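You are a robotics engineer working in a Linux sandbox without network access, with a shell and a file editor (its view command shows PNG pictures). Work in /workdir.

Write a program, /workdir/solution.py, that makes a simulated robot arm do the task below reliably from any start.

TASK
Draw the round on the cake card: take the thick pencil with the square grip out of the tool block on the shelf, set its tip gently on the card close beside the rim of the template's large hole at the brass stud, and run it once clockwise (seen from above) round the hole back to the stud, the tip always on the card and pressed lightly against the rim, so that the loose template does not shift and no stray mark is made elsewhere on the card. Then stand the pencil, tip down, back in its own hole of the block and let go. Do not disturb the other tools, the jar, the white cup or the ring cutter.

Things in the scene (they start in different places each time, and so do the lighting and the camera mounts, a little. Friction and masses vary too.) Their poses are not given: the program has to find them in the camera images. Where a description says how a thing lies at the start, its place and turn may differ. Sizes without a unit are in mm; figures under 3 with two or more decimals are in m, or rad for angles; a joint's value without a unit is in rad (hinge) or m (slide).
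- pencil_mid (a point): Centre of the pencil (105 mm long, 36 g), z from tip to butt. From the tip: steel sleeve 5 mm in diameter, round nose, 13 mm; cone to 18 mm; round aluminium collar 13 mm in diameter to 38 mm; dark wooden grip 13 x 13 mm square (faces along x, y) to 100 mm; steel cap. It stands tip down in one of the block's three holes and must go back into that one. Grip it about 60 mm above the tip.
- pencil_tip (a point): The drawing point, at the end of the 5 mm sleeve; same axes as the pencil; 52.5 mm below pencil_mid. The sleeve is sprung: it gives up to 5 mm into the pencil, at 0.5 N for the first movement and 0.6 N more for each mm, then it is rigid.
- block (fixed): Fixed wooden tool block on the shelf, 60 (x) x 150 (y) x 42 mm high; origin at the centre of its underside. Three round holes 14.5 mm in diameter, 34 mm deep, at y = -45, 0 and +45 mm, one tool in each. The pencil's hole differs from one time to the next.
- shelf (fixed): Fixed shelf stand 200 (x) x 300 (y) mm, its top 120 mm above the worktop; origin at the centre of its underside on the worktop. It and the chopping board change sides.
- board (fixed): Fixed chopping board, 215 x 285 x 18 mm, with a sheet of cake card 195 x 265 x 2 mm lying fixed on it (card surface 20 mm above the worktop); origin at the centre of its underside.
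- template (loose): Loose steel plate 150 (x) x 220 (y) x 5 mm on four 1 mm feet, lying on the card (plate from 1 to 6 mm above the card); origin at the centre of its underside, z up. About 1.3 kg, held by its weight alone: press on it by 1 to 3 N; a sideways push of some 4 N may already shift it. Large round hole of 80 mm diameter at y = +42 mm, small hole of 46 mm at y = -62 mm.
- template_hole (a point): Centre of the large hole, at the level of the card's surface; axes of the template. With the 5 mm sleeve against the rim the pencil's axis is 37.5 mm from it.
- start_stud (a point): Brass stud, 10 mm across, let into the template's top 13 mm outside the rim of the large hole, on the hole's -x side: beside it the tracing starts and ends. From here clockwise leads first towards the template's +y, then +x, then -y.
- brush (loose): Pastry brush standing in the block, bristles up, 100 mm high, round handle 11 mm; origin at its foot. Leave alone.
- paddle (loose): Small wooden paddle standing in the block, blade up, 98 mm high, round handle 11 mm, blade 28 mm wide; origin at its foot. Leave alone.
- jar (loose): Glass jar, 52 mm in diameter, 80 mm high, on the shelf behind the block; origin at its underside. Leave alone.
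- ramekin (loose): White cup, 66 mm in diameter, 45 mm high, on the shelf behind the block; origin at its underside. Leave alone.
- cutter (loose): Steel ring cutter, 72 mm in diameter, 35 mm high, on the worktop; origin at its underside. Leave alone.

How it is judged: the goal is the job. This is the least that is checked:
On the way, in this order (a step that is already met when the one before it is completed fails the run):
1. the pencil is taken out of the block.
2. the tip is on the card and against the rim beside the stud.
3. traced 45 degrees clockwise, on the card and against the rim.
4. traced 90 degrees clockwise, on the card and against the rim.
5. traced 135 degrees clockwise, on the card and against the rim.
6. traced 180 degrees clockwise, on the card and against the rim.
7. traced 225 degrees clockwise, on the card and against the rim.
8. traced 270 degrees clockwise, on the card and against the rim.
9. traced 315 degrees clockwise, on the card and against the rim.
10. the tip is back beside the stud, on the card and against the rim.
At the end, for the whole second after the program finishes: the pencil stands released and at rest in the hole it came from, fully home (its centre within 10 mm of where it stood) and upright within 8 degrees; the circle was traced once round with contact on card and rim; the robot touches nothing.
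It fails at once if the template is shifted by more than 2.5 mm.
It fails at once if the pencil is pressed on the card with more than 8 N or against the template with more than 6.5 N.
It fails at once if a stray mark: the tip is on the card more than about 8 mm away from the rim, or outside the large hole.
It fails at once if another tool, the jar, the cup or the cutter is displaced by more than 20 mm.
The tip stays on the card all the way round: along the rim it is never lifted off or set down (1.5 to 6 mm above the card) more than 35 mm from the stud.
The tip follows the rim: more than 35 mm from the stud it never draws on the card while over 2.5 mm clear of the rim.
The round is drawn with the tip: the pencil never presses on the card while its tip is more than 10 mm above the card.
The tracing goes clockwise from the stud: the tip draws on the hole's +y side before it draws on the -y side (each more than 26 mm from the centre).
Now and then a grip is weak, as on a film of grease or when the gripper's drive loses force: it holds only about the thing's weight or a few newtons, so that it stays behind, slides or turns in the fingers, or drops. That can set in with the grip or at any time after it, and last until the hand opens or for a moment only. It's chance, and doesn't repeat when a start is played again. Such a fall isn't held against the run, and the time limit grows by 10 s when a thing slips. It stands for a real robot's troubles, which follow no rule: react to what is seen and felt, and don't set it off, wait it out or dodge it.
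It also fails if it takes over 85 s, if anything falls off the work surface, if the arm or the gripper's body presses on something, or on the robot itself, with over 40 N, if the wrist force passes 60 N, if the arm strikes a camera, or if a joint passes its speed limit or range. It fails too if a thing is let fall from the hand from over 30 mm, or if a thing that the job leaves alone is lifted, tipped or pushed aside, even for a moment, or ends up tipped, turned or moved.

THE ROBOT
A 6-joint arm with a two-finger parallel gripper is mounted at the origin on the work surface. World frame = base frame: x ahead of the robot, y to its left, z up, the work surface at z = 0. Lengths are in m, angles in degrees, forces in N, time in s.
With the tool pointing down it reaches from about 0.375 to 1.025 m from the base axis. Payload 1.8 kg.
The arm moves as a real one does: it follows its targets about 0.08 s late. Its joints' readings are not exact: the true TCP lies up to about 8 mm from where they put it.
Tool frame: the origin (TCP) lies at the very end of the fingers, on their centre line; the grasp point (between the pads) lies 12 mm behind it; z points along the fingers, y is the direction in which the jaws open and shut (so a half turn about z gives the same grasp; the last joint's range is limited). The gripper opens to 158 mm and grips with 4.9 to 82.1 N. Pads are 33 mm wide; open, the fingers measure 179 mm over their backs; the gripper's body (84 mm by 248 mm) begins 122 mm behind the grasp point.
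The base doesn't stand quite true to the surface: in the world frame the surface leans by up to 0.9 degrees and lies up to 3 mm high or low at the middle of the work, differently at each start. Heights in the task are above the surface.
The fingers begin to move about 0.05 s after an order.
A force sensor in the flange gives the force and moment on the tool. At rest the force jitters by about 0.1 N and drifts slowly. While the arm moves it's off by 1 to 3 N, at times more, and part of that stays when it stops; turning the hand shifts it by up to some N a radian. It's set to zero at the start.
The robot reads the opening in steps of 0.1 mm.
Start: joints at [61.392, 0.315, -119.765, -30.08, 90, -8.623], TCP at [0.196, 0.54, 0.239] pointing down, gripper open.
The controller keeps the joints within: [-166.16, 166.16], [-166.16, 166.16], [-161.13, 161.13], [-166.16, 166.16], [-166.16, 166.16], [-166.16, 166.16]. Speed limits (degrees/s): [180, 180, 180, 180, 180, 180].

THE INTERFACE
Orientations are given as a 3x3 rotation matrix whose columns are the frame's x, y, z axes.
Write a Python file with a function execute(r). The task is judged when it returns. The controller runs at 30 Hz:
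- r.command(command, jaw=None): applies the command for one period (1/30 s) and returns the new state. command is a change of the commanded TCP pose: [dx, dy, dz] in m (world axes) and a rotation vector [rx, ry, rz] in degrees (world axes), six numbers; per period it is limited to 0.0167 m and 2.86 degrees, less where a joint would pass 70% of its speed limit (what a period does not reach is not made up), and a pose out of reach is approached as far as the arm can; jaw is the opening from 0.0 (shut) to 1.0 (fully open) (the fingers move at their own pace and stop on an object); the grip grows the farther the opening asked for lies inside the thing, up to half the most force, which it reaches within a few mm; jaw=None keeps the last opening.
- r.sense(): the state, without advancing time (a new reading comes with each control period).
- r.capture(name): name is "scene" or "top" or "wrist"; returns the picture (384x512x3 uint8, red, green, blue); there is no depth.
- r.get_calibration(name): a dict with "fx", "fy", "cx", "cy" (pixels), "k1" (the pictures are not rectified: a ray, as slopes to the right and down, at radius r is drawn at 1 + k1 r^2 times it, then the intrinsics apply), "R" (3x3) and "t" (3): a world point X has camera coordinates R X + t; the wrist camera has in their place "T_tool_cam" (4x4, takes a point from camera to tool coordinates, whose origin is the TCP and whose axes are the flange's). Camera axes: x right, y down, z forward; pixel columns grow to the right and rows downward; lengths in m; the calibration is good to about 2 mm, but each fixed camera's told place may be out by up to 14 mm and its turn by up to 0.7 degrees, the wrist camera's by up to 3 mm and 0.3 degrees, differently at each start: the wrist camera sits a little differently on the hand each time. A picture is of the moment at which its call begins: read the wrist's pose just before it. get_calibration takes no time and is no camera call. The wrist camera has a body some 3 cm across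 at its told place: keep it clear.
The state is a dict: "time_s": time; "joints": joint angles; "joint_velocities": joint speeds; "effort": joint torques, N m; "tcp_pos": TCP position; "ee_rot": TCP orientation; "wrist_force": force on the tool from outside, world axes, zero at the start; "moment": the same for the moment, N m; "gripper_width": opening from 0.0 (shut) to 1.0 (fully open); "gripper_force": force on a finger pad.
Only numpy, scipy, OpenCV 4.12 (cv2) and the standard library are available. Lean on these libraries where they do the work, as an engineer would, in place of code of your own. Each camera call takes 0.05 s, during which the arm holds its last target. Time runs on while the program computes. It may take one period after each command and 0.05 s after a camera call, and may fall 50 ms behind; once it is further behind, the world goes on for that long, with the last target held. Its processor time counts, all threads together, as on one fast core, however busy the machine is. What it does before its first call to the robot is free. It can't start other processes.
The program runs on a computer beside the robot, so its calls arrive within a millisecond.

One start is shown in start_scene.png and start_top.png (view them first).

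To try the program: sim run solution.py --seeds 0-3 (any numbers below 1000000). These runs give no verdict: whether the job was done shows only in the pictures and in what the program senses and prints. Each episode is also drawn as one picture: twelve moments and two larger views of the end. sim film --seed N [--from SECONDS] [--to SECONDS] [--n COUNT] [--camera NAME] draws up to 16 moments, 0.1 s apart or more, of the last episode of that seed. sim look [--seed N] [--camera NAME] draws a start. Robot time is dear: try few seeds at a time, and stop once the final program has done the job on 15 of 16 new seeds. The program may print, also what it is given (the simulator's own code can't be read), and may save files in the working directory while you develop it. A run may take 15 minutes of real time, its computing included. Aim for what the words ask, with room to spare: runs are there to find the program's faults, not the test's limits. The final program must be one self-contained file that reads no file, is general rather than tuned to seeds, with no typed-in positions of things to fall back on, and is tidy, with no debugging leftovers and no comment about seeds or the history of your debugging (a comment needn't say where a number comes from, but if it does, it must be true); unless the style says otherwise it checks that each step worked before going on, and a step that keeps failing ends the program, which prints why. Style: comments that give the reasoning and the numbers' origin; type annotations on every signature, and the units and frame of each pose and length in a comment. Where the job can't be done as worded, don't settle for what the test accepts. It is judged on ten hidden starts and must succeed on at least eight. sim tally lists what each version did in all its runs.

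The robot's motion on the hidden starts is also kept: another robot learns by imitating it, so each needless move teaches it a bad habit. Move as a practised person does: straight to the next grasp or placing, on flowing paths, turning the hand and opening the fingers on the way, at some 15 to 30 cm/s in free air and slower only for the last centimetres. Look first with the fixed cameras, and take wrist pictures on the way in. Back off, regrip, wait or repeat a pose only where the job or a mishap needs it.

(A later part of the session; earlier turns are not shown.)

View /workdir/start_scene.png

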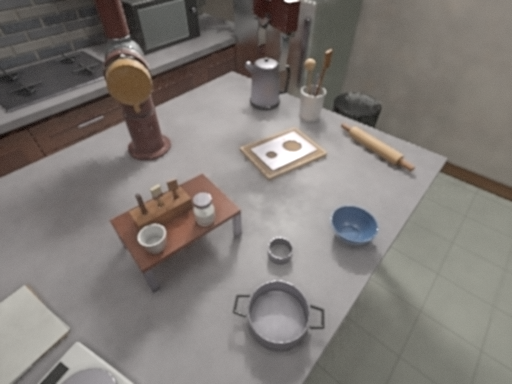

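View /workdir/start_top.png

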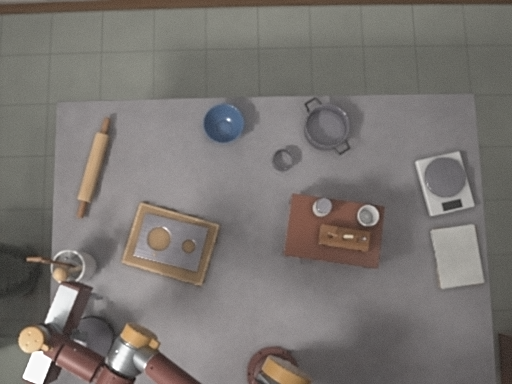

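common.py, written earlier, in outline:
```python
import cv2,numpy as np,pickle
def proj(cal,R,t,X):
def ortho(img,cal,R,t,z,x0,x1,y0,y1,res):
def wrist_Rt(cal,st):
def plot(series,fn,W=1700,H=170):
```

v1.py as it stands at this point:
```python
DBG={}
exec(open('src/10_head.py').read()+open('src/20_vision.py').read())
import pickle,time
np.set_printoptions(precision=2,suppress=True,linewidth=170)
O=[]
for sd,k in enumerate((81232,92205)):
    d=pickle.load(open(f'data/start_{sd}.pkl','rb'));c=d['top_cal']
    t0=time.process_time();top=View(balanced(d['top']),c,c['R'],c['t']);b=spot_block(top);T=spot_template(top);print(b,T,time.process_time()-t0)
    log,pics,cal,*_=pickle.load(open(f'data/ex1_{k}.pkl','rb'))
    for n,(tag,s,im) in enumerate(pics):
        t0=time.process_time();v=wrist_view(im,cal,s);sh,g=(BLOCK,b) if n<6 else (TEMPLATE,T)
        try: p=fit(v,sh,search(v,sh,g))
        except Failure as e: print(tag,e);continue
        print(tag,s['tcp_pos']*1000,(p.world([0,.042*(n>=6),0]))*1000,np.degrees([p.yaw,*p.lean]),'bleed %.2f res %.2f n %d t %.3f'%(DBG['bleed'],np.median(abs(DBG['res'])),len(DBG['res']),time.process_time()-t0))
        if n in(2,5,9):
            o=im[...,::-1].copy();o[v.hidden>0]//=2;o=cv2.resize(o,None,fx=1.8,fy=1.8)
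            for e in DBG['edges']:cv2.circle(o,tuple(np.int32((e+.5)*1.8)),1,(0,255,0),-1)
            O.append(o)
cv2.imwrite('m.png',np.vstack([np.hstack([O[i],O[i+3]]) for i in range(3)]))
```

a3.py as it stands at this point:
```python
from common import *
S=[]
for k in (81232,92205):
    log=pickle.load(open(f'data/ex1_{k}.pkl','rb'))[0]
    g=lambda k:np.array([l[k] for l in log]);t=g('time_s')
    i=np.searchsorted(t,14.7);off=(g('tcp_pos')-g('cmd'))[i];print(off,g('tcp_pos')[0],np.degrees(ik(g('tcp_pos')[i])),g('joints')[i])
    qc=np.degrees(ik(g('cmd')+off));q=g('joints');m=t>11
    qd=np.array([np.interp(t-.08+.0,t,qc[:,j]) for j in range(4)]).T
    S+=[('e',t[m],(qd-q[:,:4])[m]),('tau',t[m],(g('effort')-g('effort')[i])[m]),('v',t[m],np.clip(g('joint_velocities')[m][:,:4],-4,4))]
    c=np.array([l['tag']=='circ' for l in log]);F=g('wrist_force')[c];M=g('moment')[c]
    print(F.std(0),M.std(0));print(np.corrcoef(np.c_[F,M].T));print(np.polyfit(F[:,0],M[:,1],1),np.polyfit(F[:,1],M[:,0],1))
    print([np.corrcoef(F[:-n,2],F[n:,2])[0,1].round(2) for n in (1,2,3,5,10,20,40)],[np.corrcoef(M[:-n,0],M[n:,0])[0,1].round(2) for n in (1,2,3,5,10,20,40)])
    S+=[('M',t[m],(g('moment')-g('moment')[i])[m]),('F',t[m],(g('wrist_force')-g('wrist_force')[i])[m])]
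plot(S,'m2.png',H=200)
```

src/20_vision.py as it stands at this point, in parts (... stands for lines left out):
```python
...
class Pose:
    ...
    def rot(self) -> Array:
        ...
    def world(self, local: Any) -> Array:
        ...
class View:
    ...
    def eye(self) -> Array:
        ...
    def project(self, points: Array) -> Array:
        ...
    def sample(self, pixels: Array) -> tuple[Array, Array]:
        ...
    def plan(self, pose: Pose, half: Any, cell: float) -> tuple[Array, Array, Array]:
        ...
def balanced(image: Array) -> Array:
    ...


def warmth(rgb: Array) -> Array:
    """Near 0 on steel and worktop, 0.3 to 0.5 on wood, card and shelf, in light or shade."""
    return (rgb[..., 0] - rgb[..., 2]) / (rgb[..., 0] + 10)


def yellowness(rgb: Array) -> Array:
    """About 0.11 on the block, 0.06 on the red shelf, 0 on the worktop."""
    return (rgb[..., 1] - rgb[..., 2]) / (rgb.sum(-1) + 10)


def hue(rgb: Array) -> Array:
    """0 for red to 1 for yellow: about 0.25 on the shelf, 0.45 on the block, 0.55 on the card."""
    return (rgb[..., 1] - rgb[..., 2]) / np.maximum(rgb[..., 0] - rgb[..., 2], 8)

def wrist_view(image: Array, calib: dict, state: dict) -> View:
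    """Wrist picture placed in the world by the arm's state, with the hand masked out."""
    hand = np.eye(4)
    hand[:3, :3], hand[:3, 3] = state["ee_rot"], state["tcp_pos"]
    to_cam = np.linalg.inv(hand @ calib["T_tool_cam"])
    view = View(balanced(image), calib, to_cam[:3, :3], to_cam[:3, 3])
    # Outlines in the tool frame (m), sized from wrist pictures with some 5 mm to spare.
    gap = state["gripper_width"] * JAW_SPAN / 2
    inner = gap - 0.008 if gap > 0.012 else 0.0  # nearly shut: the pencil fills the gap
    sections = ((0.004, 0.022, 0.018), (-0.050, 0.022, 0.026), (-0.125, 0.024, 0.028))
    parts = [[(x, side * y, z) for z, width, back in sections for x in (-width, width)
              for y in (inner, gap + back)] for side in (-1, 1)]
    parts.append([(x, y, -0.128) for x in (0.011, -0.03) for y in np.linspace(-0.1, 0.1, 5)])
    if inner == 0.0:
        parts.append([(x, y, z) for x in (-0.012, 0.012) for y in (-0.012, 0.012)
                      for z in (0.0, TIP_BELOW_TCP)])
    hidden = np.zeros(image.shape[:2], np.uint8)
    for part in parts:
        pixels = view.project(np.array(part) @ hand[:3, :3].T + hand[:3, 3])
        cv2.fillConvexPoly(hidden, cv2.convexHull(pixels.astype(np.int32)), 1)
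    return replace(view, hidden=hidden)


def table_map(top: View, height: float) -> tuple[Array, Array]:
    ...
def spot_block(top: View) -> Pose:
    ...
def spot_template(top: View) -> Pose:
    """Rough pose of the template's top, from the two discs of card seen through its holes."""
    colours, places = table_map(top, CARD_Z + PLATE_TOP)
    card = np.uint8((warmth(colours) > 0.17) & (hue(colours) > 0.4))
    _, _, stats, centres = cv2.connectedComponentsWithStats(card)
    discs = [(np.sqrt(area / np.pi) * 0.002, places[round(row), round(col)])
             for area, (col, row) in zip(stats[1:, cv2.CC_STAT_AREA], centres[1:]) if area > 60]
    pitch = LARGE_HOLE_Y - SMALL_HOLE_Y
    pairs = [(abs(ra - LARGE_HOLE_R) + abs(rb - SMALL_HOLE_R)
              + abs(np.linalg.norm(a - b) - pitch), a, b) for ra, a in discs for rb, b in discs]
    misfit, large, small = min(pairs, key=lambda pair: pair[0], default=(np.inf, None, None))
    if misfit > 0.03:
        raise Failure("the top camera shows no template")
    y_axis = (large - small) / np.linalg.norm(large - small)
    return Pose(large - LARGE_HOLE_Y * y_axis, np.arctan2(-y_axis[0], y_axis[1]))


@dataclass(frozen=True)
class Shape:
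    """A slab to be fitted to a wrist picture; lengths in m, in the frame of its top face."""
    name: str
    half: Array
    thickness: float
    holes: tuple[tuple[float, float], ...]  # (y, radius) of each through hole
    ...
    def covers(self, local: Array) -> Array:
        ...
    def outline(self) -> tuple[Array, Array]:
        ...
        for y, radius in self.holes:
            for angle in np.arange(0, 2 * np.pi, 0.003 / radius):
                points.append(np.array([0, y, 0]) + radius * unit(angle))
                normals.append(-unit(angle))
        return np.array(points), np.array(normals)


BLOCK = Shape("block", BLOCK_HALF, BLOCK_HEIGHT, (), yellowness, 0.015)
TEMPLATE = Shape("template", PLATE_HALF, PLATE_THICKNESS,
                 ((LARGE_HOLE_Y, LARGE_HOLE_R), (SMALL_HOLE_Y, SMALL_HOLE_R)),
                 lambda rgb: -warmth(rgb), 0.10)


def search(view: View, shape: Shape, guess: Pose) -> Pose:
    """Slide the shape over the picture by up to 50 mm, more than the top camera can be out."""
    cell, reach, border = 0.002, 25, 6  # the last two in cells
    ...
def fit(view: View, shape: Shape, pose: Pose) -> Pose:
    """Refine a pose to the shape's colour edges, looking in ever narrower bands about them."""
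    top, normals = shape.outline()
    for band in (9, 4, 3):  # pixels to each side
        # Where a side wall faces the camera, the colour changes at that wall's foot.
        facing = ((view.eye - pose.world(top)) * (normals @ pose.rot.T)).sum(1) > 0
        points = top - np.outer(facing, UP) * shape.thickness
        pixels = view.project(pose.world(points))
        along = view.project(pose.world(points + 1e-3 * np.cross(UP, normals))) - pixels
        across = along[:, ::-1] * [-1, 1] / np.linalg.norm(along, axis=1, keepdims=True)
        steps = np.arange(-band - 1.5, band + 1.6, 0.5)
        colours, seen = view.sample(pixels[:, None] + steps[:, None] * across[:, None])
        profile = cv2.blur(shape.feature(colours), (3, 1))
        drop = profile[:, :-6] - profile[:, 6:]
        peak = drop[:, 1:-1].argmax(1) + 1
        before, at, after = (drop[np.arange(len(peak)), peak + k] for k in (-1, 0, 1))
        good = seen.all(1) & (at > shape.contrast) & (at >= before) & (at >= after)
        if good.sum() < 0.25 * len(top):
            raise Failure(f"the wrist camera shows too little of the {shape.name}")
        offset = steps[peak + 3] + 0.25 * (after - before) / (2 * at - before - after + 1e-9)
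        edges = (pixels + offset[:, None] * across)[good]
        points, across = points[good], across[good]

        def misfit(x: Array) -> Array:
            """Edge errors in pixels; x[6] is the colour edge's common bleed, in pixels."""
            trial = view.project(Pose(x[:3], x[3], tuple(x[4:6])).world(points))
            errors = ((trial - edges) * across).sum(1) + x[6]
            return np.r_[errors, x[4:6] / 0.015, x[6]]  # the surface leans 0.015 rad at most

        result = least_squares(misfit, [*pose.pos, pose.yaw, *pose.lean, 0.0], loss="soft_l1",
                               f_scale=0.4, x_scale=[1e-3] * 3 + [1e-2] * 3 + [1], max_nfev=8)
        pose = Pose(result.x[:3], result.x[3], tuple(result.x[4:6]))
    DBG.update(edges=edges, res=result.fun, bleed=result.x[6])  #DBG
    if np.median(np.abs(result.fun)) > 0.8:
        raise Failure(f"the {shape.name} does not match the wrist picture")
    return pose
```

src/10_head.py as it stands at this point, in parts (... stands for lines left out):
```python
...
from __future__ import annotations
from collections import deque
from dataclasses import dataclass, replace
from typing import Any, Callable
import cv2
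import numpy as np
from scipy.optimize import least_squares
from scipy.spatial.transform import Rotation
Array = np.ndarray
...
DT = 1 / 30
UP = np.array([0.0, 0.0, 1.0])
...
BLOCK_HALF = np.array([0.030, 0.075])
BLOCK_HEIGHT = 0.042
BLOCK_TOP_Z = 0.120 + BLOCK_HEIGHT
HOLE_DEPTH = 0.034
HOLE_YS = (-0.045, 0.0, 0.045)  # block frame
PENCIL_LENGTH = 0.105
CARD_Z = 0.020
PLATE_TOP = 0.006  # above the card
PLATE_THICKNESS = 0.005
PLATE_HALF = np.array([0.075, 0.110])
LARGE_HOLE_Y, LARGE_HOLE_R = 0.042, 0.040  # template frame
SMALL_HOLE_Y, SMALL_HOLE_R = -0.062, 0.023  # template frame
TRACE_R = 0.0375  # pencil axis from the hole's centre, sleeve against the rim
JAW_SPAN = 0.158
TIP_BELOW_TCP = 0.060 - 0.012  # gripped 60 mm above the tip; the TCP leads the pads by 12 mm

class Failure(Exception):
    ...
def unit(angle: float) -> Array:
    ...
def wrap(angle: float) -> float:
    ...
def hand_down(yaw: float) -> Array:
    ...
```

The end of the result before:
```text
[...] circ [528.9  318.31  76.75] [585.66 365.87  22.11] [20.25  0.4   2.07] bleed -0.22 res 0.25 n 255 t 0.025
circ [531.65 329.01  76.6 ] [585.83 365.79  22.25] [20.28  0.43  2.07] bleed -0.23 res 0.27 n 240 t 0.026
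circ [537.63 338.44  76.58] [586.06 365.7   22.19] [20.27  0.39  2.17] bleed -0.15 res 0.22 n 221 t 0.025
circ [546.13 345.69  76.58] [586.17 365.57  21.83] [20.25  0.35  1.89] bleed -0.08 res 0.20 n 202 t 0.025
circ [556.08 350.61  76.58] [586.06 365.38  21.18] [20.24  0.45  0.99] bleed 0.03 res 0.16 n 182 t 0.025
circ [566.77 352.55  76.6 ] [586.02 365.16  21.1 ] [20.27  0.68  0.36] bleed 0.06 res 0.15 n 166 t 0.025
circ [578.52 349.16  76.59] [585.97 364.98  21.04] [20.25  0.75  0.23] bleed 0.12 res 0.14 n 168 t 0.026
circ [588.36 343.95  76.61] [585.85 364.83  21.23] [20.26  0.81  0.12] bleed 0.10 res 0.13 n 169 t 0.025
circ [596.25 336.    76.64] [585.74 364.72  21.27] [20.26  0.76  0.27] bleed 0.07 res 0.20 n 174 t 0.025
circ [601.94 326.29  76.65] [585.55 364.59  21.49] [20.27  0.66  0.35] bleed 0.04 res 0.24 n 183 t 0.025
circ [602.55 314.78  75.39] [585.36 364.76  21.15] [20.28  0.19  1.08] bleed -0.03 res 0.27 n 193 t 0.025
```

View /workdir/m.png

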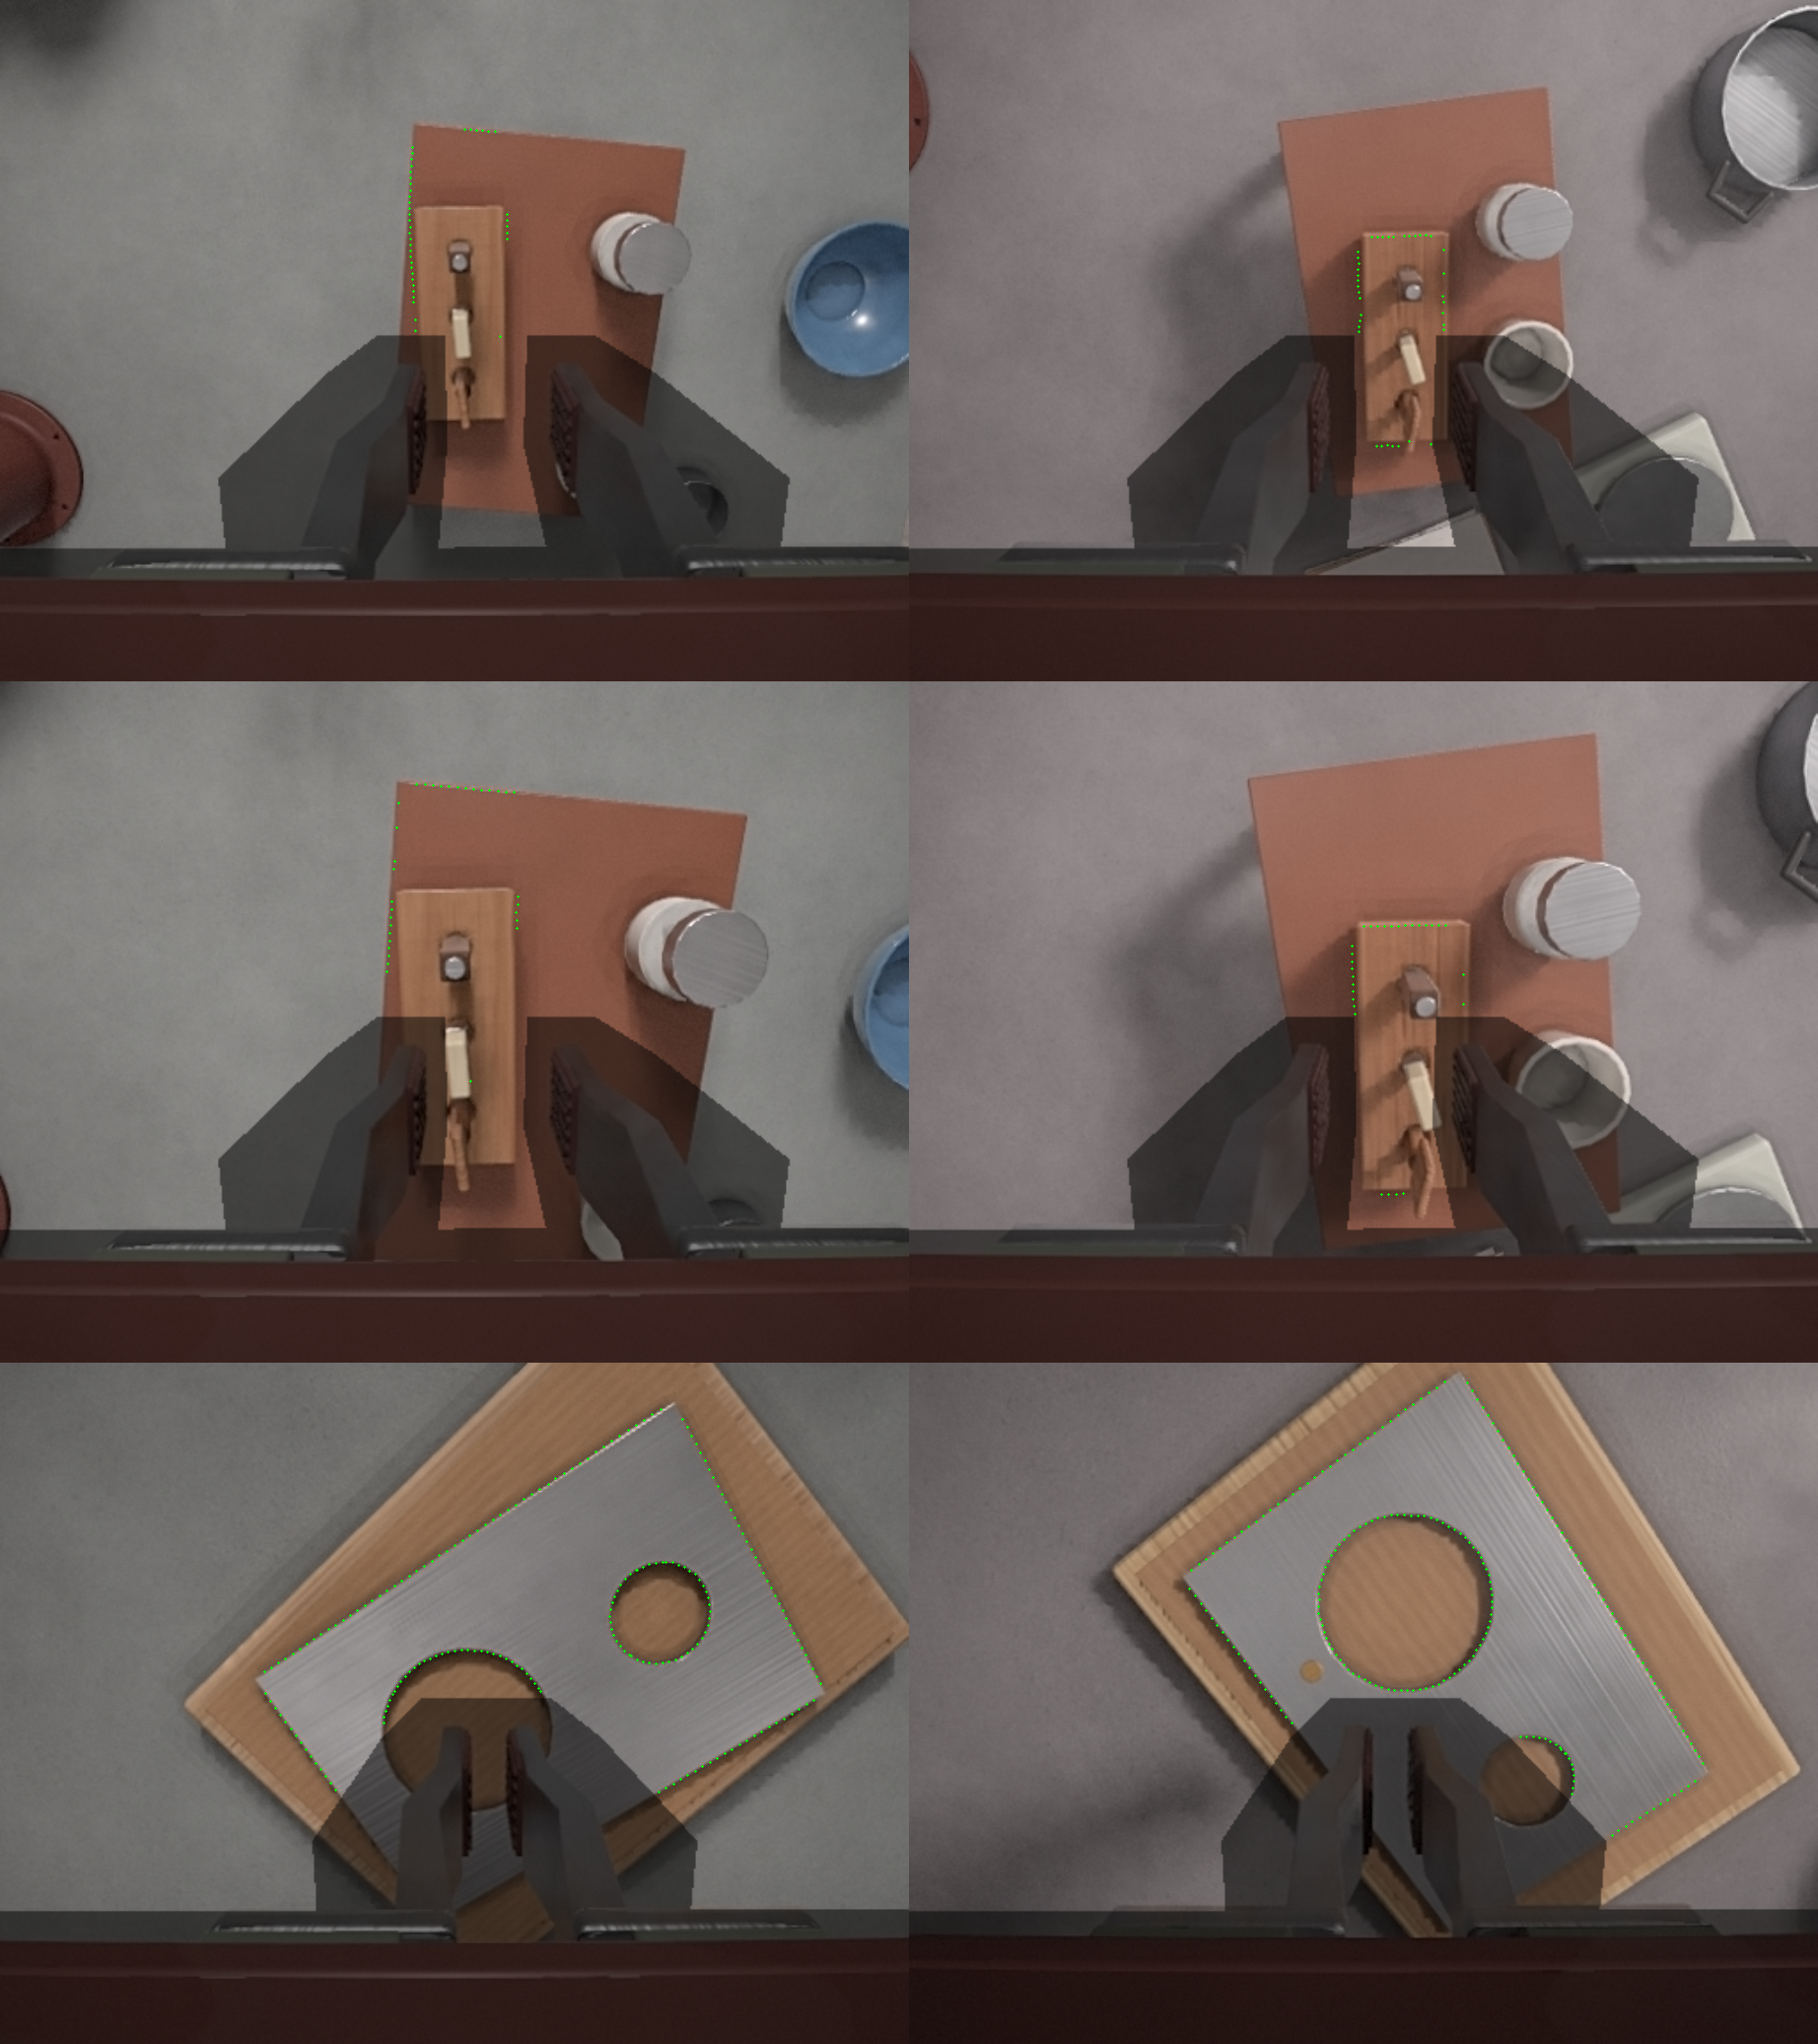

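```bash
cd /workdir; cat > v2.py <<'E'
DBG={}
exec(open('src/10_head.py').read()+open('src/20_vision.py').read())
import pickle
np.set_printoptions(precision=2,suppress=True,linewidth=170)
O=[]
for sd,k in enumerate((81232,92205)):
    log,pics,cal,*_=pickle.load(open(f'data/ex1_{k}.pkl','rb'))
    im=balanced(pics[4][2])[90:290,190:330];r,g,b=im.transpose(2,0,1)
    f=(g-b-.27*(r-b))/(r+g+b+10)
    n=lambda a,lo,hi:cv2.applyColorMap(np.uint8(np.clip((a-lo)/(hi-lo),0,1)*255),cv2.COLORMAP_TURBO)
    O.append(cv2.resize(np.hstack([np.uint8(im[...,::-1].clip(0,255)),n(f,-.02,.06),n(g,40,160),n(warmth(im),0,.6)]),None,fx=3.3,fy=3.3,interpolation=cv2.INTER_NEAREST))
    d=pickle.load(open(f'data/start_{sd}.pkl','rb'));c=d['top_cal'];T=spot_template(View(balanced(d['top']),c,c['R'],c['t']))
    for th in (0,.0015,.003,.005):
        sh=replace(TEMPLATE,thickness=th);A=[]
        for tag,s,im in pics[6:]:
            v=wrist_view(im,cal,s);p=fit(v,sh,search(v,sh,T));A.append([*p.world([0,.042,0])*1000,*np.degrees(p.lean),DBG['bleed'],np.median(abs(DBG['res']))])
        print(th,np.mean(A,0),np.std(A,0))
cv2.imwrite('m.png',np.vstack(O))
E
python3 v2.py
```

View /workdir/m.png

```text
0 [ 467.92 -336.66   21.95    0.13   -0.88    0.35    0.13] [0.33 0.59 0.13 0.12 0.08 0.04 0.02]
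0.0015 [ 467.89 -336.64   22.49    0.13   -0.94    0.17    0.14] [0.31 0.61 0.15 0.16 0.08 0.05 0.03]
0.003 [ 467.87 -336.62   22.93    0.13   -1.      0.02    0.17] [0.3  0.62 0.25 0.23 0.09 0.09 0.04]
0.005 [ 467.86 -336.6    23.42    0.14   -1.05   -0.15    0.22] [0.29 0.64 0.37 0.32 0.12 0.14 0.06]
0 [585.27 365.21  19.36   0.11   0.89   0.44   0.15] [0.5  0.39 0.3  0.14 0.3  0.04 0.02]
0.0015 [585.3  365.21  19.96   0.19   0.98   0.29   0.15] [0.49 0.4  0.27 0.15 0.27 0.04 0.02]
0.003 [585.34 365.21  20.56   0.27   1.08   0.14   0.17] [0.49 0.41 0.3  0.18 0.39 0.08 0.03]
0.005 [585.39 365.22  21.34   0.36   1.24  -0.05   0.21] [0.51 0.42 0.44 0.22 0.62 0.13 0.05]
```

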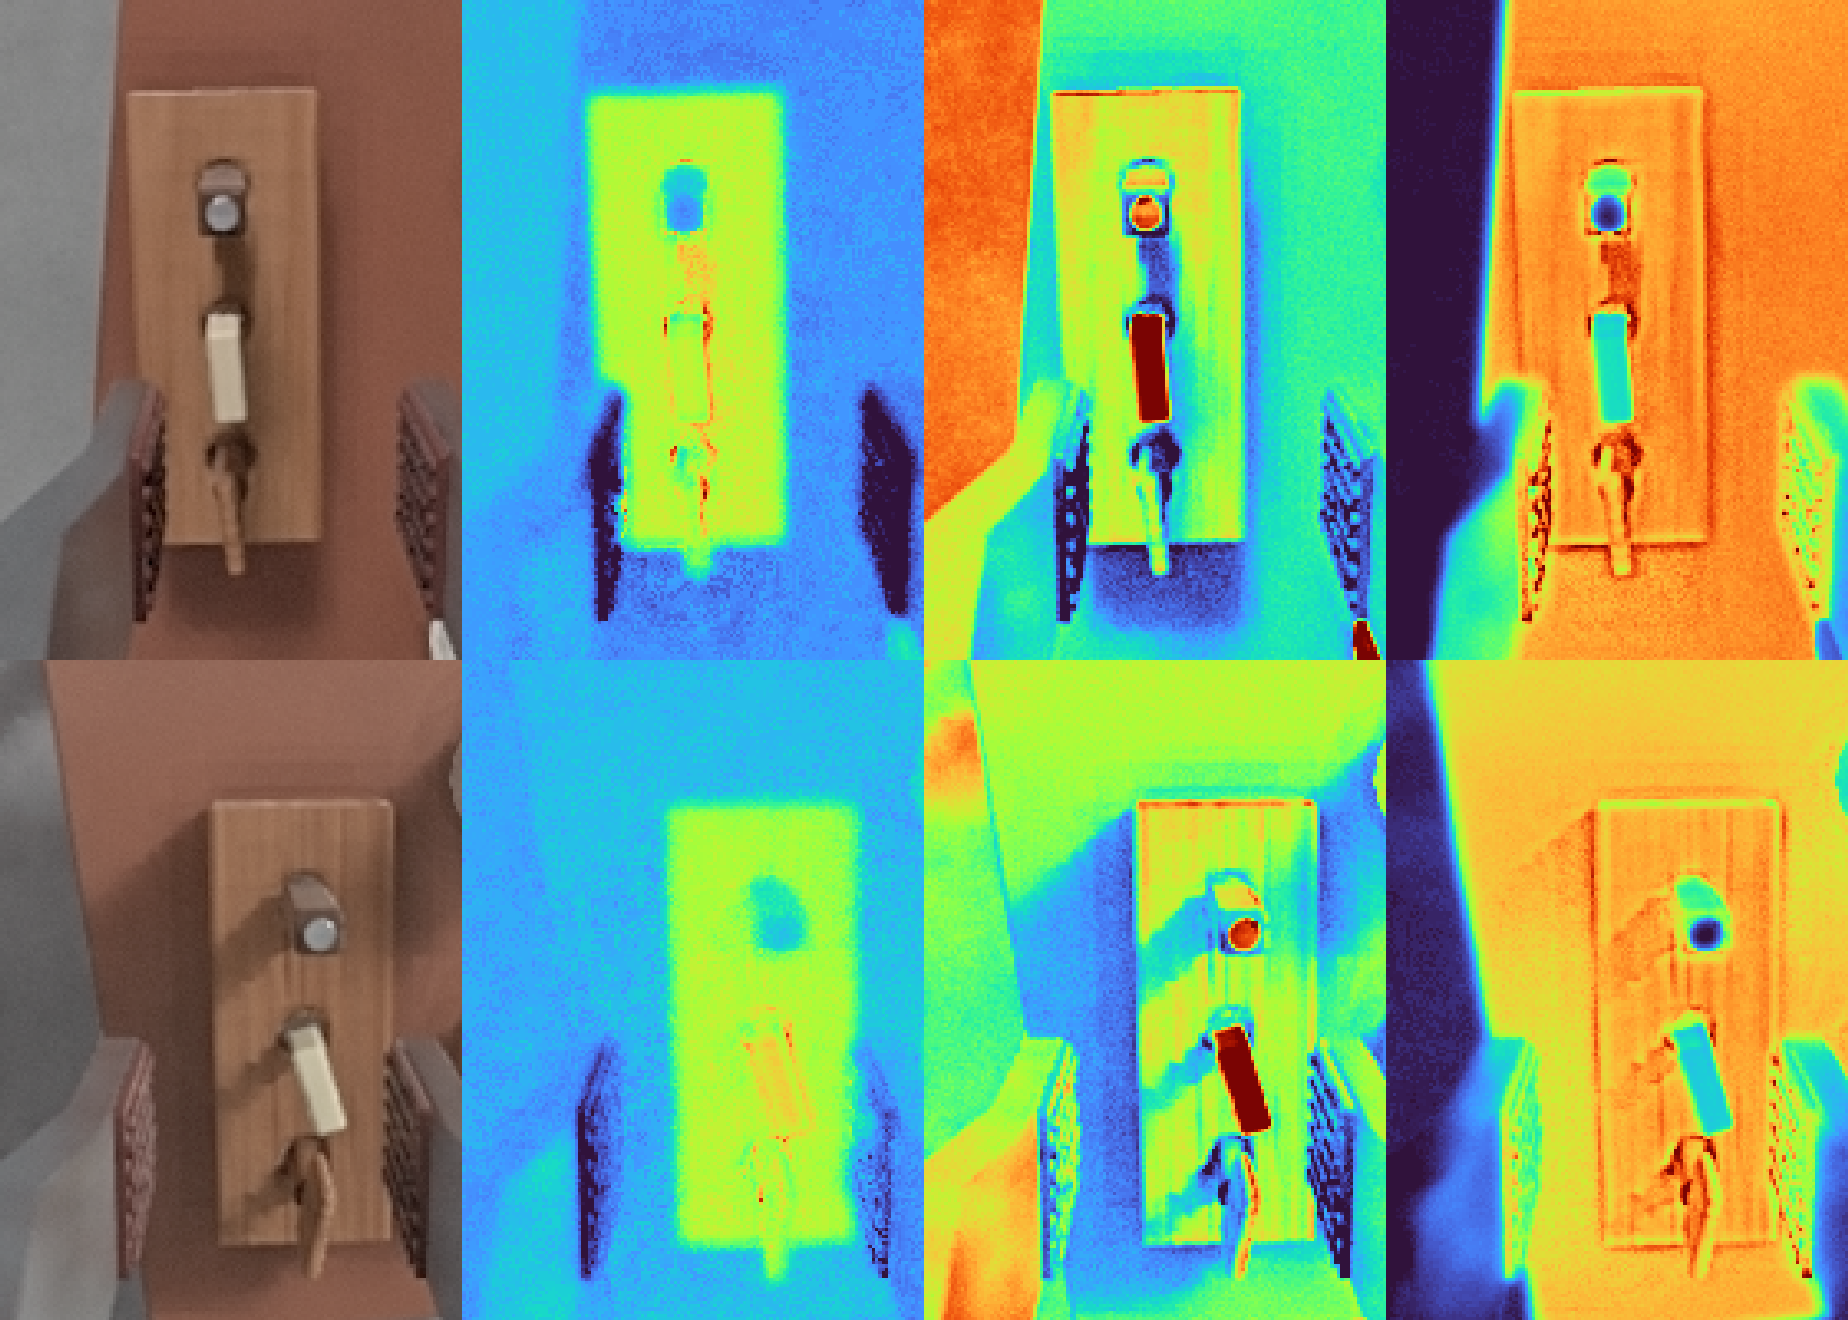

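```bash
cd /workdir; cat > a5.py <<'E'
from common import *
import glob,sys
A=[]
for f in glob.glob('data/ex1_*.pkl')+glob.glob('data/run_*.pkl'):
    x=pickle.load(open(f,'rb'));log=x[0] if isinstance(x,tuple) else x['log']
    g=lambda k:np.array([l[k] for l in log]);t=g('time_s');v=g('joint_velocities')
    from scipy.ndimage import uniform_filter1d as uf
    A.append(np.c_[g('joints'),v,g('effort'),np.gradient(uf(v,3,axis=0),t,axis=0)])
A=np.vstack(A);q,v,tau,acc=A[:,:6],A[:,6:12],A[:,12:18],A[:,18:]
a2=np.radians(q[:,1]);a3=a2-np.radians(q[:,2])
from scipy.optimize import least_squares
for j in range(6):
    m=(abs(v[:,j])>.7)&(abs(acc).max(1)<30)
    if m.sum()<20: continue
    X=np.c_[np.sign(v[:,j]),v[:,j],np.ones(len(q))]
    if j==1:X=np.c_[X,np.sin(a2)]
    if j in(1,2):X=np.c_[X,np.sin(a3)]
    X=np.c_[X,acc[:,j]]
    s=least_squares(lambda w:X[m]@w-tau[m,j],np.zeros(X.shape[1]),loss='soft_l1',f_scale=.3);print(j,m.sum(),s.x,np.median(abs(s.fun)))
E
python3 a5.py
```

```text
0 627 [ 8.8854  0.0945 -0.2718  0.0575] 0.05713614300947967
1 635 [ 14.0138   0.1661  -5.9337 -49.6984 -20.7132   0.1128] 0.15925323825694093
2 756 [ 6.3552  0.0545  6.0949 21.4356  0.0433] 0.09190372548749526
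3 525 [ 2.813   0.0221 -5.1776  0.0026] 0.01496114024209616
5 672 [ 0.7174  0.0051 -0.0002  0.0008] 0.007656047429019097
```

```bash
cd /workdir; python3 - <<'E'
s=open('src/20_vision.py').read()
s=s.replace('''def yellowness(rgb: Array) -> Array:
    """About 0.11 on the block, 0.06 on the red shelf, 0 on the worktop."""
    return (rgb[..., 1] - rgb[..., 2]) / (rgb.sum(-1) + 10)
''','''def woodiness(rgb: Array) -> Array:
    """Some 15 grey levels on the block; 0 both on grey and on the shelf's red (hue 0.27)."""
    return rgb[..., 1] - rgb[..., 2] - 0.27 * (rgb[..., 0] - rgb[..., 2])
''')
s=s.replace('(), yellowness, 0.015)','(), woodiness, 3.0)')
s=s.replace('''TEMPLATE = Shape("template", PLATE_HALF, PLATE_THICKNESS,
''','''# The plate's steel walls mirror the card, so its colour ends at the top edge all round.
TEMPLATE = Shape("template", PLATE_HALF, 0.0,
''').replace("    thickness: float\n","    wall: float  # height of the side walls that share the top's colour\n").replace('shape.thickness','shape.wall')
s=s.replace('''    inner = gap - 0.008 if gap > 0.012 else 0.0  # nearly shut: the pencil fills the gap
    sections = ((0.004, 0.022, 0.018), (-0.050, 0.022, 0.026), (-0.125, 0.024, 0.028))
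''','''    inner = gap - 0.004 if gap > 0.012 else 0.0  # nearly shut: the pencil fills the gap
    sections = ((0.002, 0.018, 0.013), (-0.050, 0.018, 0.018), (-0.125, 0.018, 0.019))
''').replace("with some 5 mm to spare","with some 3 mm to spare").replace("(0.011, -0.03)","(0.008, -0.03)")
s+='''def pencil_hole(view: View, block: Pose) -> int:
    """Index of the hole that holds the pencil: the brush and the paddle are yellower."""
    scores = []
    for y in HOLE_YS:
        top = replace(block, pos=block.world([0, y, PENCIL_LENGTH - HOLE_DEPTH - 0.005]))
        colours = cv2.blur(view.plan(top, (0.008, 0.008), 0.001)[0], (7, 7))
        scores.append((colours[..., 1] - colours[..., 2]).min())
    DBG.update(scores=scores)  #DBG
    return int(np.argmin(scores))


'''
open('src/20_vision.py','w').write(s)
h=open('src/10_head.py').read().replace("PLATE_THICKNESS = 0.005\n","");open('src/10_head.py','w').write(h)
E
cat > src/30_arm.py <<'E'
# ------------------------------------------------------------------------------------ motion

START_TCP = np.array([0.196, 0.540, 0.239])  # the controller's first target, as told; world, m
# Link lengths (m), fitted to the joint angles and TCP poses that the robot reports.
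SHOULDER_Z, UPPER_ARM, FOREARM, WRIST_TO_TCP = 0.304, 0.4517, 0.423, 0.3053
FLANGE_TO_TCP = 0.22
# Servo gains and dry friction per joint, fitted to the reported efforts in slow moves.
# Joint 5 stays still while the hand points down, so its friction is left out.
JOINT_FRICTION = np.array([8.85, 14.0, 6.36, 2.81, 0.0, 0.72])  # N m
SERVO_KI = np.degrees([105.0, 250.0, 108.0, 42.0, 28.0, 28.0])  # N m / (rad s)
SERVO_KP = SERVO_KI / 4  # N m / rad
FREE_SPEED = 0.28  # m/s


def jacobian(joints: Array, tcp: Array) -> Array:
    """TCP velocity and turn rate (world) per joint rate, with the hand pointing down."""
    out, side = unit(joints[0]), unit(joints[0] + np.pi / 2)
    upper, fore = joints[1], joints[1] - joints[2]  # from the vertical
    shoulder = SHOULDER_Z * UP
    elbow = shoulder + UPPER_ARM * (np.sin(upper) * out + np.cos(upper) * UP)
    wrist = elbow + FOREARM * (np.sin(fore) * out + np.cos(fore) * UP)
    axes = np.array([UP, side, -side, side, out, -UP])
    pivots = np.array([shoulder, shoulder, elbow, wrist, tcp + WRIST_TO_TCP * UP, tcp])
    return np.vstack([np.cross(axes, tcp - pivots).T, axes.T])


def gravity_torque(joints: Array) -> Array:
    """Effort (N m) that holds the arm up with the hand down, fitted to reported efforts."""
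    elbow = 6.09 + 21.44 * np.sin(joints[1] - joints[2])
    return np.array([0.0, 0.8 - elbow - 49.7 * np.sin(joints[1]), elbow, -5.18, 0.0, 0.0])


class FrictionLead:
    """Offsets to the joint targets that cancel the joints' sticking when they turn back.

    A reversing joint stands still until its PI servo has built up twice the friction torque,
    which puts the TCP 2 to 3 mm off its path: enough to shove the template or bind the pencil
    in the block. Feeding the friction through the inverse of the PI law supplies it at once.
    """
    SWING = np.radians(0.008)  # joint travel over which friction builds up: under 0.1 mm
    SHARE = 0.95  # overcompensation would chatter

    def __init__(self) -> None:
        self.level = np.zeros(6)  # share of each joint's friction now taken up, -1..1
        self.owed = np.zeros(6)  # torque that the servo's integrator has yet to take over, N m
        self.offset = np.zeros(6)  # rad
        self.recent: deque[Array] = deque([np.zeros(6)] * 6, maxlen=6)

    def update(self, travel: Array, torque: Array, elapsed: float) -> Array:
        """Offsets (rad) for a period's joint travel (rad); `torque` is effort less gravity."""
        # On a resting joint the integrator drifts, so there the level is read, not predicted.
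        resting = np.abs(self.recent).sum(0) < 0.1 * self.SWING
        self.recent.append(travel)
        self.level[resting] = np.clip(torque / np.maximum(JOINT_FRICTION, 0.1), -1, 1)[resting]
        level = np.clip(self.level + np.clip(travel / self.SWING, -0.7, 0.7), -1, 1)
        self.owed += self.SHARE * JOINT_FRICTION * (level - self.level)
        self.owed -= SERVO_KI * self.offset * min(elapsed, 0.25)
        self.level, self.offset = level, self.owed / (SERVO_KP + SERVO_KI * DT)
        return self.offset


class Arm:
    """Smooth hand-down motion. Poses are (x, y, z, yaw) of the TCP in the world, m and rad.

    A lead point runs along straight legs; the hand follows its 0.6 s weighted average, which
    rounds the corners and eases every change of speed.
    """
    WEIGHTS = np.hanning(20)[1:-1] / np.hanning(20).sum()

    def __init__(self, robot: Any) -> None:
        self.robot = robot
        self.state = robot.sense()
        self.calib = robot.get_calibration("wrist")
        jaw_axis = self.state["ee_rot"][:, 1]
        self.pose = np.r_[START_TCP, np.arctan2(jaw_axis[1], jaw_axis[0])]
        self.trail = deque([self.pose] * len(self.WEIGHTS), maxlen=len(self.WEIGHTS))
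        self.opening = JAW_SPAN  # m
        self.friction = FrictionLead()
        self.sent = self.pose[:3], hand_down(self.pose[3])
        self.sent_at = self.state["time_s"]
        self.loads: deque[Array] = deque([np.zeros(3)], maxlen=60)
        self.zero = np.zeros(3)

    @property
    def lead(self) -> Array:
        return self.trail[-1]

    @property
    def tcp(self) -> Array:
        """TCP position as read, world, m."""
        return self.state["tcp_pos"]

    @property
    def width(self) -> float:
        """Opening of the jaws as read, m."""
        return self.state["gripper_width"] * JAW_SPAN

    def load(self, periods: int = 1) -> Array:
        """Force on the pencil's tip since the last tare (world, N), averaged over some periods."""
        return np.mean(list(self.loads)[-periods:], axis=0) - self.zero

    def tare(self, periods: int) -> None:
        self.zero = self.zero + self.load(periods)

    def send(self, pose: Array) -> None:
        """Command a pose for one period."""
        joints = np.radians(self.state["joints"])
        jac = jacobian(joints, self.tcp)
        change = pose - self.pose
        now = self.robot.sense()["time_s"]
        lead = jac @ self.friction.update(np.linalg.solve(jac, np.r_[change[:3], change[3] * UP]),
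                                          self.state["effort"] - gravity_torque(joints),
                                          now - self.sent_at)
        pos = pose[:3] + lead[:3]
        rot = Rotation.from_rotvec(lead[3:]).as_matrix() @ hand_down(pose[3])
        turn = Rotation.from_matrix(rot @ self.sent[1].T).as_rotvec(degrees=True)
        self.state = self.robot.command(np.r_[pos - self.sent[0], turn], self.opening / JAW_SPAN)
        self.pose, self.sent, self.sent_at = pose, (pos, rot), now
        # In motion the force is noisy by 0.5 N but the moment by only 0.02 N m, which on the
        # long lever to the tip gives the sideways force to about 0.1 N.
        moment, lever = self.state["moment"], FLANGE_TO_TCP + TIP_BELOW_TCP
        self.loads.append(np.array([-moment[1] / lever, moment[0] / lever,
                                    self.state["wrist_force"][2]]))
        LOG.append(dict(self.state, ref=pose, off=self.friction.offset, level=self.friction.level, load=self.load(), tag=DBG.get('tag'), x=dict(DBG.get('x', {}))))  #DBG

    def steer(self, pose: Array) -> None:
        """Command a pose directly, for force control, which cannot afford the smoothing."""
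        self.trail.extend([pose] * len(self.trail))
        self.send(pose)

    def shift(self, offset: Array) -> None:
        """Move the path under way by an offset (world, m), bypassing the smoothing."""
        self.trail.extend([pose + np.r_[offset, 0.0] for pose in self.trail])

    def advance(self, lead: Array) -> None:
        """Put the lead point at a pose and follow it for one period."""
        self.trail.append(lead)
        self.send(self.WEIGHTS @ np.array(self.trail))

    def go(self, pos: Array, speed: float, yaw: float | None = None,
           each: Callable[[], None] | None = None) -> None:
        """Run the lead point to `pos` (world, m); returns with the hand still under way."""
        leg = np.r_[pos, self.lead[3] if yaw is None else yaw] - self.lead
        periods = int(np.ceil(max(np.linalg.norm(leg[:3]) / speed, abs(leg[3]) / 1.2) / DT))
        for _ in range(periods):
            self.advance(self.lead + leg / periods)
            if each:
                each()

    def coast(self, periods: int = len(WEIGHTS), each: Callable[[], None] | None = None) -> None:
        """Let the hand close up on the lead point; by default, all the way."""
        for _ in range(periods):
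            self.advance(self.lead)
            if each:
                each()

    def look(self) -> View:
        state = self.robot.sense()
        image = self.robot.capture("wrist")
        PICS.append((DBG.get('tag'), state, image))  #DBG
        return wrist_view(image, self.calib, state)


E
cat > src/40_task.py <<'E'
def give_way(arm):
    f = arm.load(2)[:2]
    n = np.linalg.norm(f)
    if n > 0.6:
        arm.shift(np.r_[f / n * min((n - 0.6) * 0.001, 0.006) * DT, 0])


def execute(r):
    c = r.get_calibration("top")
    img = r.capture("top"); DBG['top'] = img
    top = View(balanced(img), c, c["R"], c["t"])
    block, plate = spot_block(top), spot_template(top)
    hole = pencil_hole(top, block); print('top', hole, DBG['scores'], block)
    arm = Arm(r)
    DBG['tag'] = 'approach'
    foot = lambda: block.world([0, HOLE_YS[hole], -HOLE_DEPTH])
    arm.opening = 0.09
    over = foot() + 0.21 * UP
    mid = (arm.lead[:3] + over) / 2
    mid[:2] *= max(1, 0.45 / np.linalg.norm(mid[:2])); mid[2] = over[2]
    arm.go(mid, FREE_SPEED, (arm.lead[3] + block.yaw) / 2)
    arm.go(over, FREE_SPEED, block.yaw)
    arm.go(over - 0.04 * UP, 0.09)
    v = arm.look(); block = fit(v, BLOCK, search(v, BLOCK, block)); hole = pencil_hole(v, block); print('w1', hole, DBG['scores'], block)
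    arm.go(foot() + 0.13 * UP, 0.12, block.yaw)
    arm.go(foot() + 0.10 * UP, 0.09)
    v = arm.look(); block = fit(v, BLOCK, block); print('w2', block)
    arm.opening = 0.036
    arm.go(foot() + 0.065 * UP, 0.09, block.yaw)
    arm.go(foot() + TIP_BELOW_TCP * UP, 0.05)
    arm.coast()
    arm.look()
    arm.tare(5)
    DBG['tag'] = 'grip'
    arm.opening = 0.0
    arm.coast(30, lambda: give_way(arm))
    home = arm.pose.copy()
    tip = hand_down(home[3]).T @ (foot() - arm.tcp); print('tip', tip, arm.width, arm.state['gripper_force'], arm.tcp - home[:3])
    tip[1] = tip[1]
    arm.look()
    DBG['tag'] = 'lift'
    arm.go(home[:3] + 0.03 * UP, 0.06, each=lambda: give_way(arm))
    arm.go(home[:3] + 0.06 * UP, 0.15)
    arm.look()
    arm.go(home[:3] + 0.14 * UP, 0.2)
    DBG['tag'] = 'carry'
    off = hand_down(home[3]) @ tip
    land = lambda: plate.world([-0.034, LARGE_HOLE_Y, -PLATE_TOP]) - off
    d = land() - home[:3]; d[2] = 0
    via = home[:3] + 0.14 * UP + d * min(0.65, 0.2 / np.linalg.norm(d))
    arm.go(via, FREE_SPEED)
    arm.go(land() + 0.12 * UP, FREE_SPEED)
    arm.go(land() + 0.08 * UP, 0.1)
    v = arm.look(); plate = fit(v, TEMPLATE, search(v, TEMPLATE, plate)); print('t1', plate)
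    arm.go(land() + 0.03 * UP, 0.12)
    arm.go(land() + 0.015 * UP, 0.04)
    v = arm.look(); plate = fit(v, TEMPLATE, plate); print('t2', plate)
    arm.go(land() + 0.006 * UP, 0.03)
    arm.coast(10)
    DBG['tag'] = 'down'
    arm.tare(8)
    DBG['land'] = land()
    arm.go(land() - 0.0025 * UP, 0.005)
    arm.coast()
    arm.look()
    DBG['tag'] = 'rim'
    rho, th, om = 0.034, 0.0, 0.0
    started = False
    for i in range(1200):
        u = unit(plate.yaw + np.pi - th)
        f = arm.load(); fn = -f @ u
        rho += np.clip(0.001 * (2.0 - fn), -0.005, 0.003) * DT
        if fn > 1.6 and not started: started = True; DBG['tag'] = 'trace'
        if started:
            om = min(om + 0.4 * DT, 0.33, np.sqrt(2 * 0.4 * max(2 * np.pi + 0.1 - th, 0))); th += om * DT
            if om == 0: break
        if abs(rho - TRACE_R) > 0.006 or fn > 8: print('abort', rho, fn); break
        DBG['x'] = dict(rho=rho, th=th, fn=fn, ft=f @ np.cross(u, UP))
        p = plate.world([-rho * np.cos(th), LARGE_HOLE_Y + rho * np.sin(th), -PLATE_TOP - 0.0025]) - off
        arm.steer(np.r_[p, home[3]])
    DBG['x'] = {}
    v = arm.look(); print('t3', fit(v, TEMPLATE, plate))
    DBG['tag'] = 'back'
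    arm.go(arm.lead[:3] + 0.008 * UP - 0.002 * u, 0.04)
    arm.go(land() + 0.12 * UP, 0.2)
    arm.go(via, FREE_SPEED)
    arm.go(home[:3] + 0.14 * UP, FREE_SPEED)
    arm.go(home[:3] + 0.06 * UP, 0.15)
    arm.go(home[:3] + 0.03 * UP, 0.06)
    arm.look()
    DBG['tag'] = 'insert'
    arm.tare(4)
    arm.go(home[:3], 0.04, each=lambda: give_way(arm))
    arm.coast(each=lambda: give_way(arm))
    arm.opening = 0.036
    arm.coast(8)
    arm.go(home[:3] + 0.08 * UP, 0.15)
    arm.coast()
    arm.look()
E
cat > dev_tail.py <<'E'

DBG={};LOG=[];PICS=[]
_execute=execute
def execute(r):
    import pickle,traceback,time
    np.set_printoptions(precision=4,suppress=True,linewidth=170)
    try: _execute(r)
    except Exception: print(traceback.format_exc())
    key=int(DBG['top'].astype(np.int64).sum()%100000)
    import glob
    n=len(glob.glob(f'data/run_{key}_*'))
    pickle.dump(dict(log=LOG,pics=PICS,cal=r.get_calibration('wrist'),topcal=r.get_calibration('top'),dbg={k:v for k,v in DBG.items() if isinstance(v,(np.ndarray,float,int,list))}),open(f'data/run_{key}_{n}.pkl','wb'));print(f'LOG {key}_{n}')
E
cat > build.sh <<'E'
cat src/*.py dev_tail.py > dev.py
cat src/*.py | grep -v '#DBG' > solution.py
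E
cat > pl.py <<'E'
from common import *
import sys
k=sys.argv[1];D=pickle.load(open(f'data/run_{k}.pkl','rb'));log=D['log']
t0,t1=(float(sys.argv[2]),float(sys.argv[3])) if len(sys.argv)>2 else (0,999)
T=np.array([l['time_s'] for l in log]);ref=np.array([l['ref'][:3] for l in log])
prev=None
for l in log:
    if l['tag']!=prev:print(l['tag'],round(l['time_s'],1),end='; ');prev=l['tag']
m=(T>t0)&(T<t1);log=[l for l,a in zip(log,m) if a]
g=lambda k:np.array([l[k] for l in log]);t=g('time_s');x=lambda k:np.array([l['x'].get(k,np.nan) for l in log])
rd=np.array([np.interp(t-.075,T,ref[:,j]) for j in range(3)]).T
S=[('tcp',t,(g('tcp_pos')-g('tcp_pos')[0])*1000),('err mm',t,np.clip((g('tcp_pos')-rd)*1000,-3,3)),('load',t,np.clip(g('load'),-12,12)),('F',t,np.clip(g('wrist_force'),-15,15)),('level',t,g('level')),('grip N, width mm',t,np.c_[g('gripper_force'),np.clip(g('gripper_width')*158,0,45)]),('j5',t,g('joints')[:,4]-90)]
if np.isfinite(x('rho')).any():S+=[('fn ft',t,np.c_[x('fn'),x('ft')]),('rho',t,x('rho')*1000)]
plot(S,'m2.png',H=190)
I=[p[2][...,::-1] for p in D['pics']][:20]
while len(I)%4:I.append(I[0]*0)
cv2.imwrite('m.png',np.vstack([np.hstack(I[i:i+4]) for i in range(0,len(I),4)]))
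E
sh build.sh; sed -i 's/if n in(2,5,9)/if n in(2,5,9)/; s/^    for n,(tag,s,im) in enumerate(pics):/    for n,(tag,s,im) in enumerate(pics[:10]):/' v1.py; python3 v1.py; cat > v3.py <<'E'
DBG={}
exec(open('src/10_head.py').read()+open('src/20_vision.py').read())
import pickle
for sd in range(12):
    d=pickle.load(open(f'data/start_{sd}.pkl','rb'));c=d['top_cal']
    top=View(balanced(d['top']),c,c['R'],c['t']);b=spot_block(top);T=spot_template(top);print(sd,pencil_hole(top,b),np.round(DBG['scores'],1))
E
python3 v3.py
```

```text
Pose(pos=array([0.48, 0.2 , 0.16]), yaw=np.float64(0.05235987755982989), lean=(0.0, 0.0)) Pose(pos=array([ 0.51, -0.31,  0.03]), yaw=np.float64(2.164146472951615), lean=(0.0, 0.0)) 0.512162941
toblock_mv [476.73 220.68 369.74] [464.77 192.09 148.36] [3.94 0.01 0.07] bleed 0.97 res 0.22 n 79 t 0.023
toblock_mv [477.53 207.82 363.21] [464.65 194.   153.51] [ 3.89 -0.01 -0.03] bleed 0.73 res 0.24 n 81 t 0.022
b36 [477.   203.84 361.37] [464.8  194.67 159.34] [3.96 0.03 0.03] bleed 0.54 res 0.35 n 83 t 0.020
dn_mv [477.39 203.98 344.93] [464.7  195.15 158.57] [ 4.08  0.01 -0.01] bleed 0.43 res 0.21 n 81 t 0.019
b30 [477.42 203.96 302.04] [464.86 195.23 157.85] [ 4.12 -0.06  0.05] bleed 0.57 res 0.24 n 79 t 0.019
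b255 [477.17 203.86 256.28] [464.81 195.3  158.12] [4.05 0.04 0.02] bleed 0.65 res 0.27 n 76 t 0.019
totemp_mv [ 472.66 -305.08  233.13] [ 467.68 -337.45   21.69] [125.78   0.23  -0.67] bleed 0.29 res 0.13 n 228 t 0.027
totemp_mv [ 474.36 -329.72  181.93] [ 467.52 -337.08   21.83] [125.77   0.27  -0.74] bleed 0.29 res 0.10 n 243 t 0.026
t16 [ 475.84 -331.18  161.7 ] [ 467.6  -336.99   21.94] [125.76   0.26  -0.8 ] bleed 0.30 res 0.11 n 244 t 0.025
t075 [ 475.59 -330.86   75.86] [ 467.92 -336.56   21.87] [125.78   0.07  -0.9 ] bleed 0.35 res 0.10 n 236 t 0.025
Pose(pos=array([ 0.43, -0.3 ,  0.16]), yaw=np.float64(-0.2617993877991494), lean=(0.0, 0.0)) Pose(pos=array([0.6 , 0.35, 0.03]), yaw=np.float64(0.3339450718448942), lean=(0.0, 0.0)) 0.584106805
toblock_mv the wrist camera shows too little of the block
toblock_mv [ 429.58 -249.34  366.24] [ 435.78 -323.93  159.16] [-14.07  -0.01   0.18] bleed -0.11 res 0.22 n 61 t 0.020
b36 [ 429.34 -295.78  364.12] [ 435.37 -323.09  161.59] [-14.2    0.01   0.16] bleed -0.20 res 0.23 n 73 t 0.024
dn_mv [ 430.31 -296.86  346.53] [ 435.35 -323.29  160.34] [-14.    -0.04   0.07] bleed -0.11 res 0.20 n 69 t 0.027
b30 [ 429.62 -296.62  304.75] [ 435.21 -323.42  159.13] [-14.08  -0.01   0.03] bleed -0.14 res 0.17 n 67 t 0.030
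b255 [ 429.32 -296.19  259.06] [ 435.25 -322.5   161.04] [-14.03  -0.04   0.27] bleed -0.41 res 0.25 n 70 t 0.030
totemp_mv [554.6  280.15 231.39] [584.83 364.88  18.56] [20.22  0.15  0.53] bleed 0.44 res 0.16 n 288 t 0.039
totemp_mv [567.25 312.34 184.07] [585.42 364.75  18.93] [20.23  0.11  0.69] bleed 0.44 res 0.17 n 254 t 0.046
t16 [566.35 314.17 162.23] [585.42 364.83  19.03] [20.2   0.2   0.75] bleed 0.46 res 0.16 n 254 t 0.050
t075 [565.84 313.83  76.3 ] [585.29 365.29  19.39] [20.23  0.05  1.11] bleed 0.46 res 0.16 n 247 t 0.036
0 2 [16.1 17.4 10.1]
1 2 [15.3 17.6  6. ]
2 1 [16.1  9.7 16. ]
3 1 [14.9  5.6 14.4]
4 0 [ 5.5 16.6 15.9]
5 0 [ 6.  15.4 14.1]
6 1 [15.4  5.2 12.9]
7 0 [ 7.3 16.1 15.5]
8 2 [14.8 18.8  8.1]
9 2 [14.2 13.2  6.2]
10 2 [15.7 14.3  7.9]
11 0 [ 6.4 16.  15.6]
```

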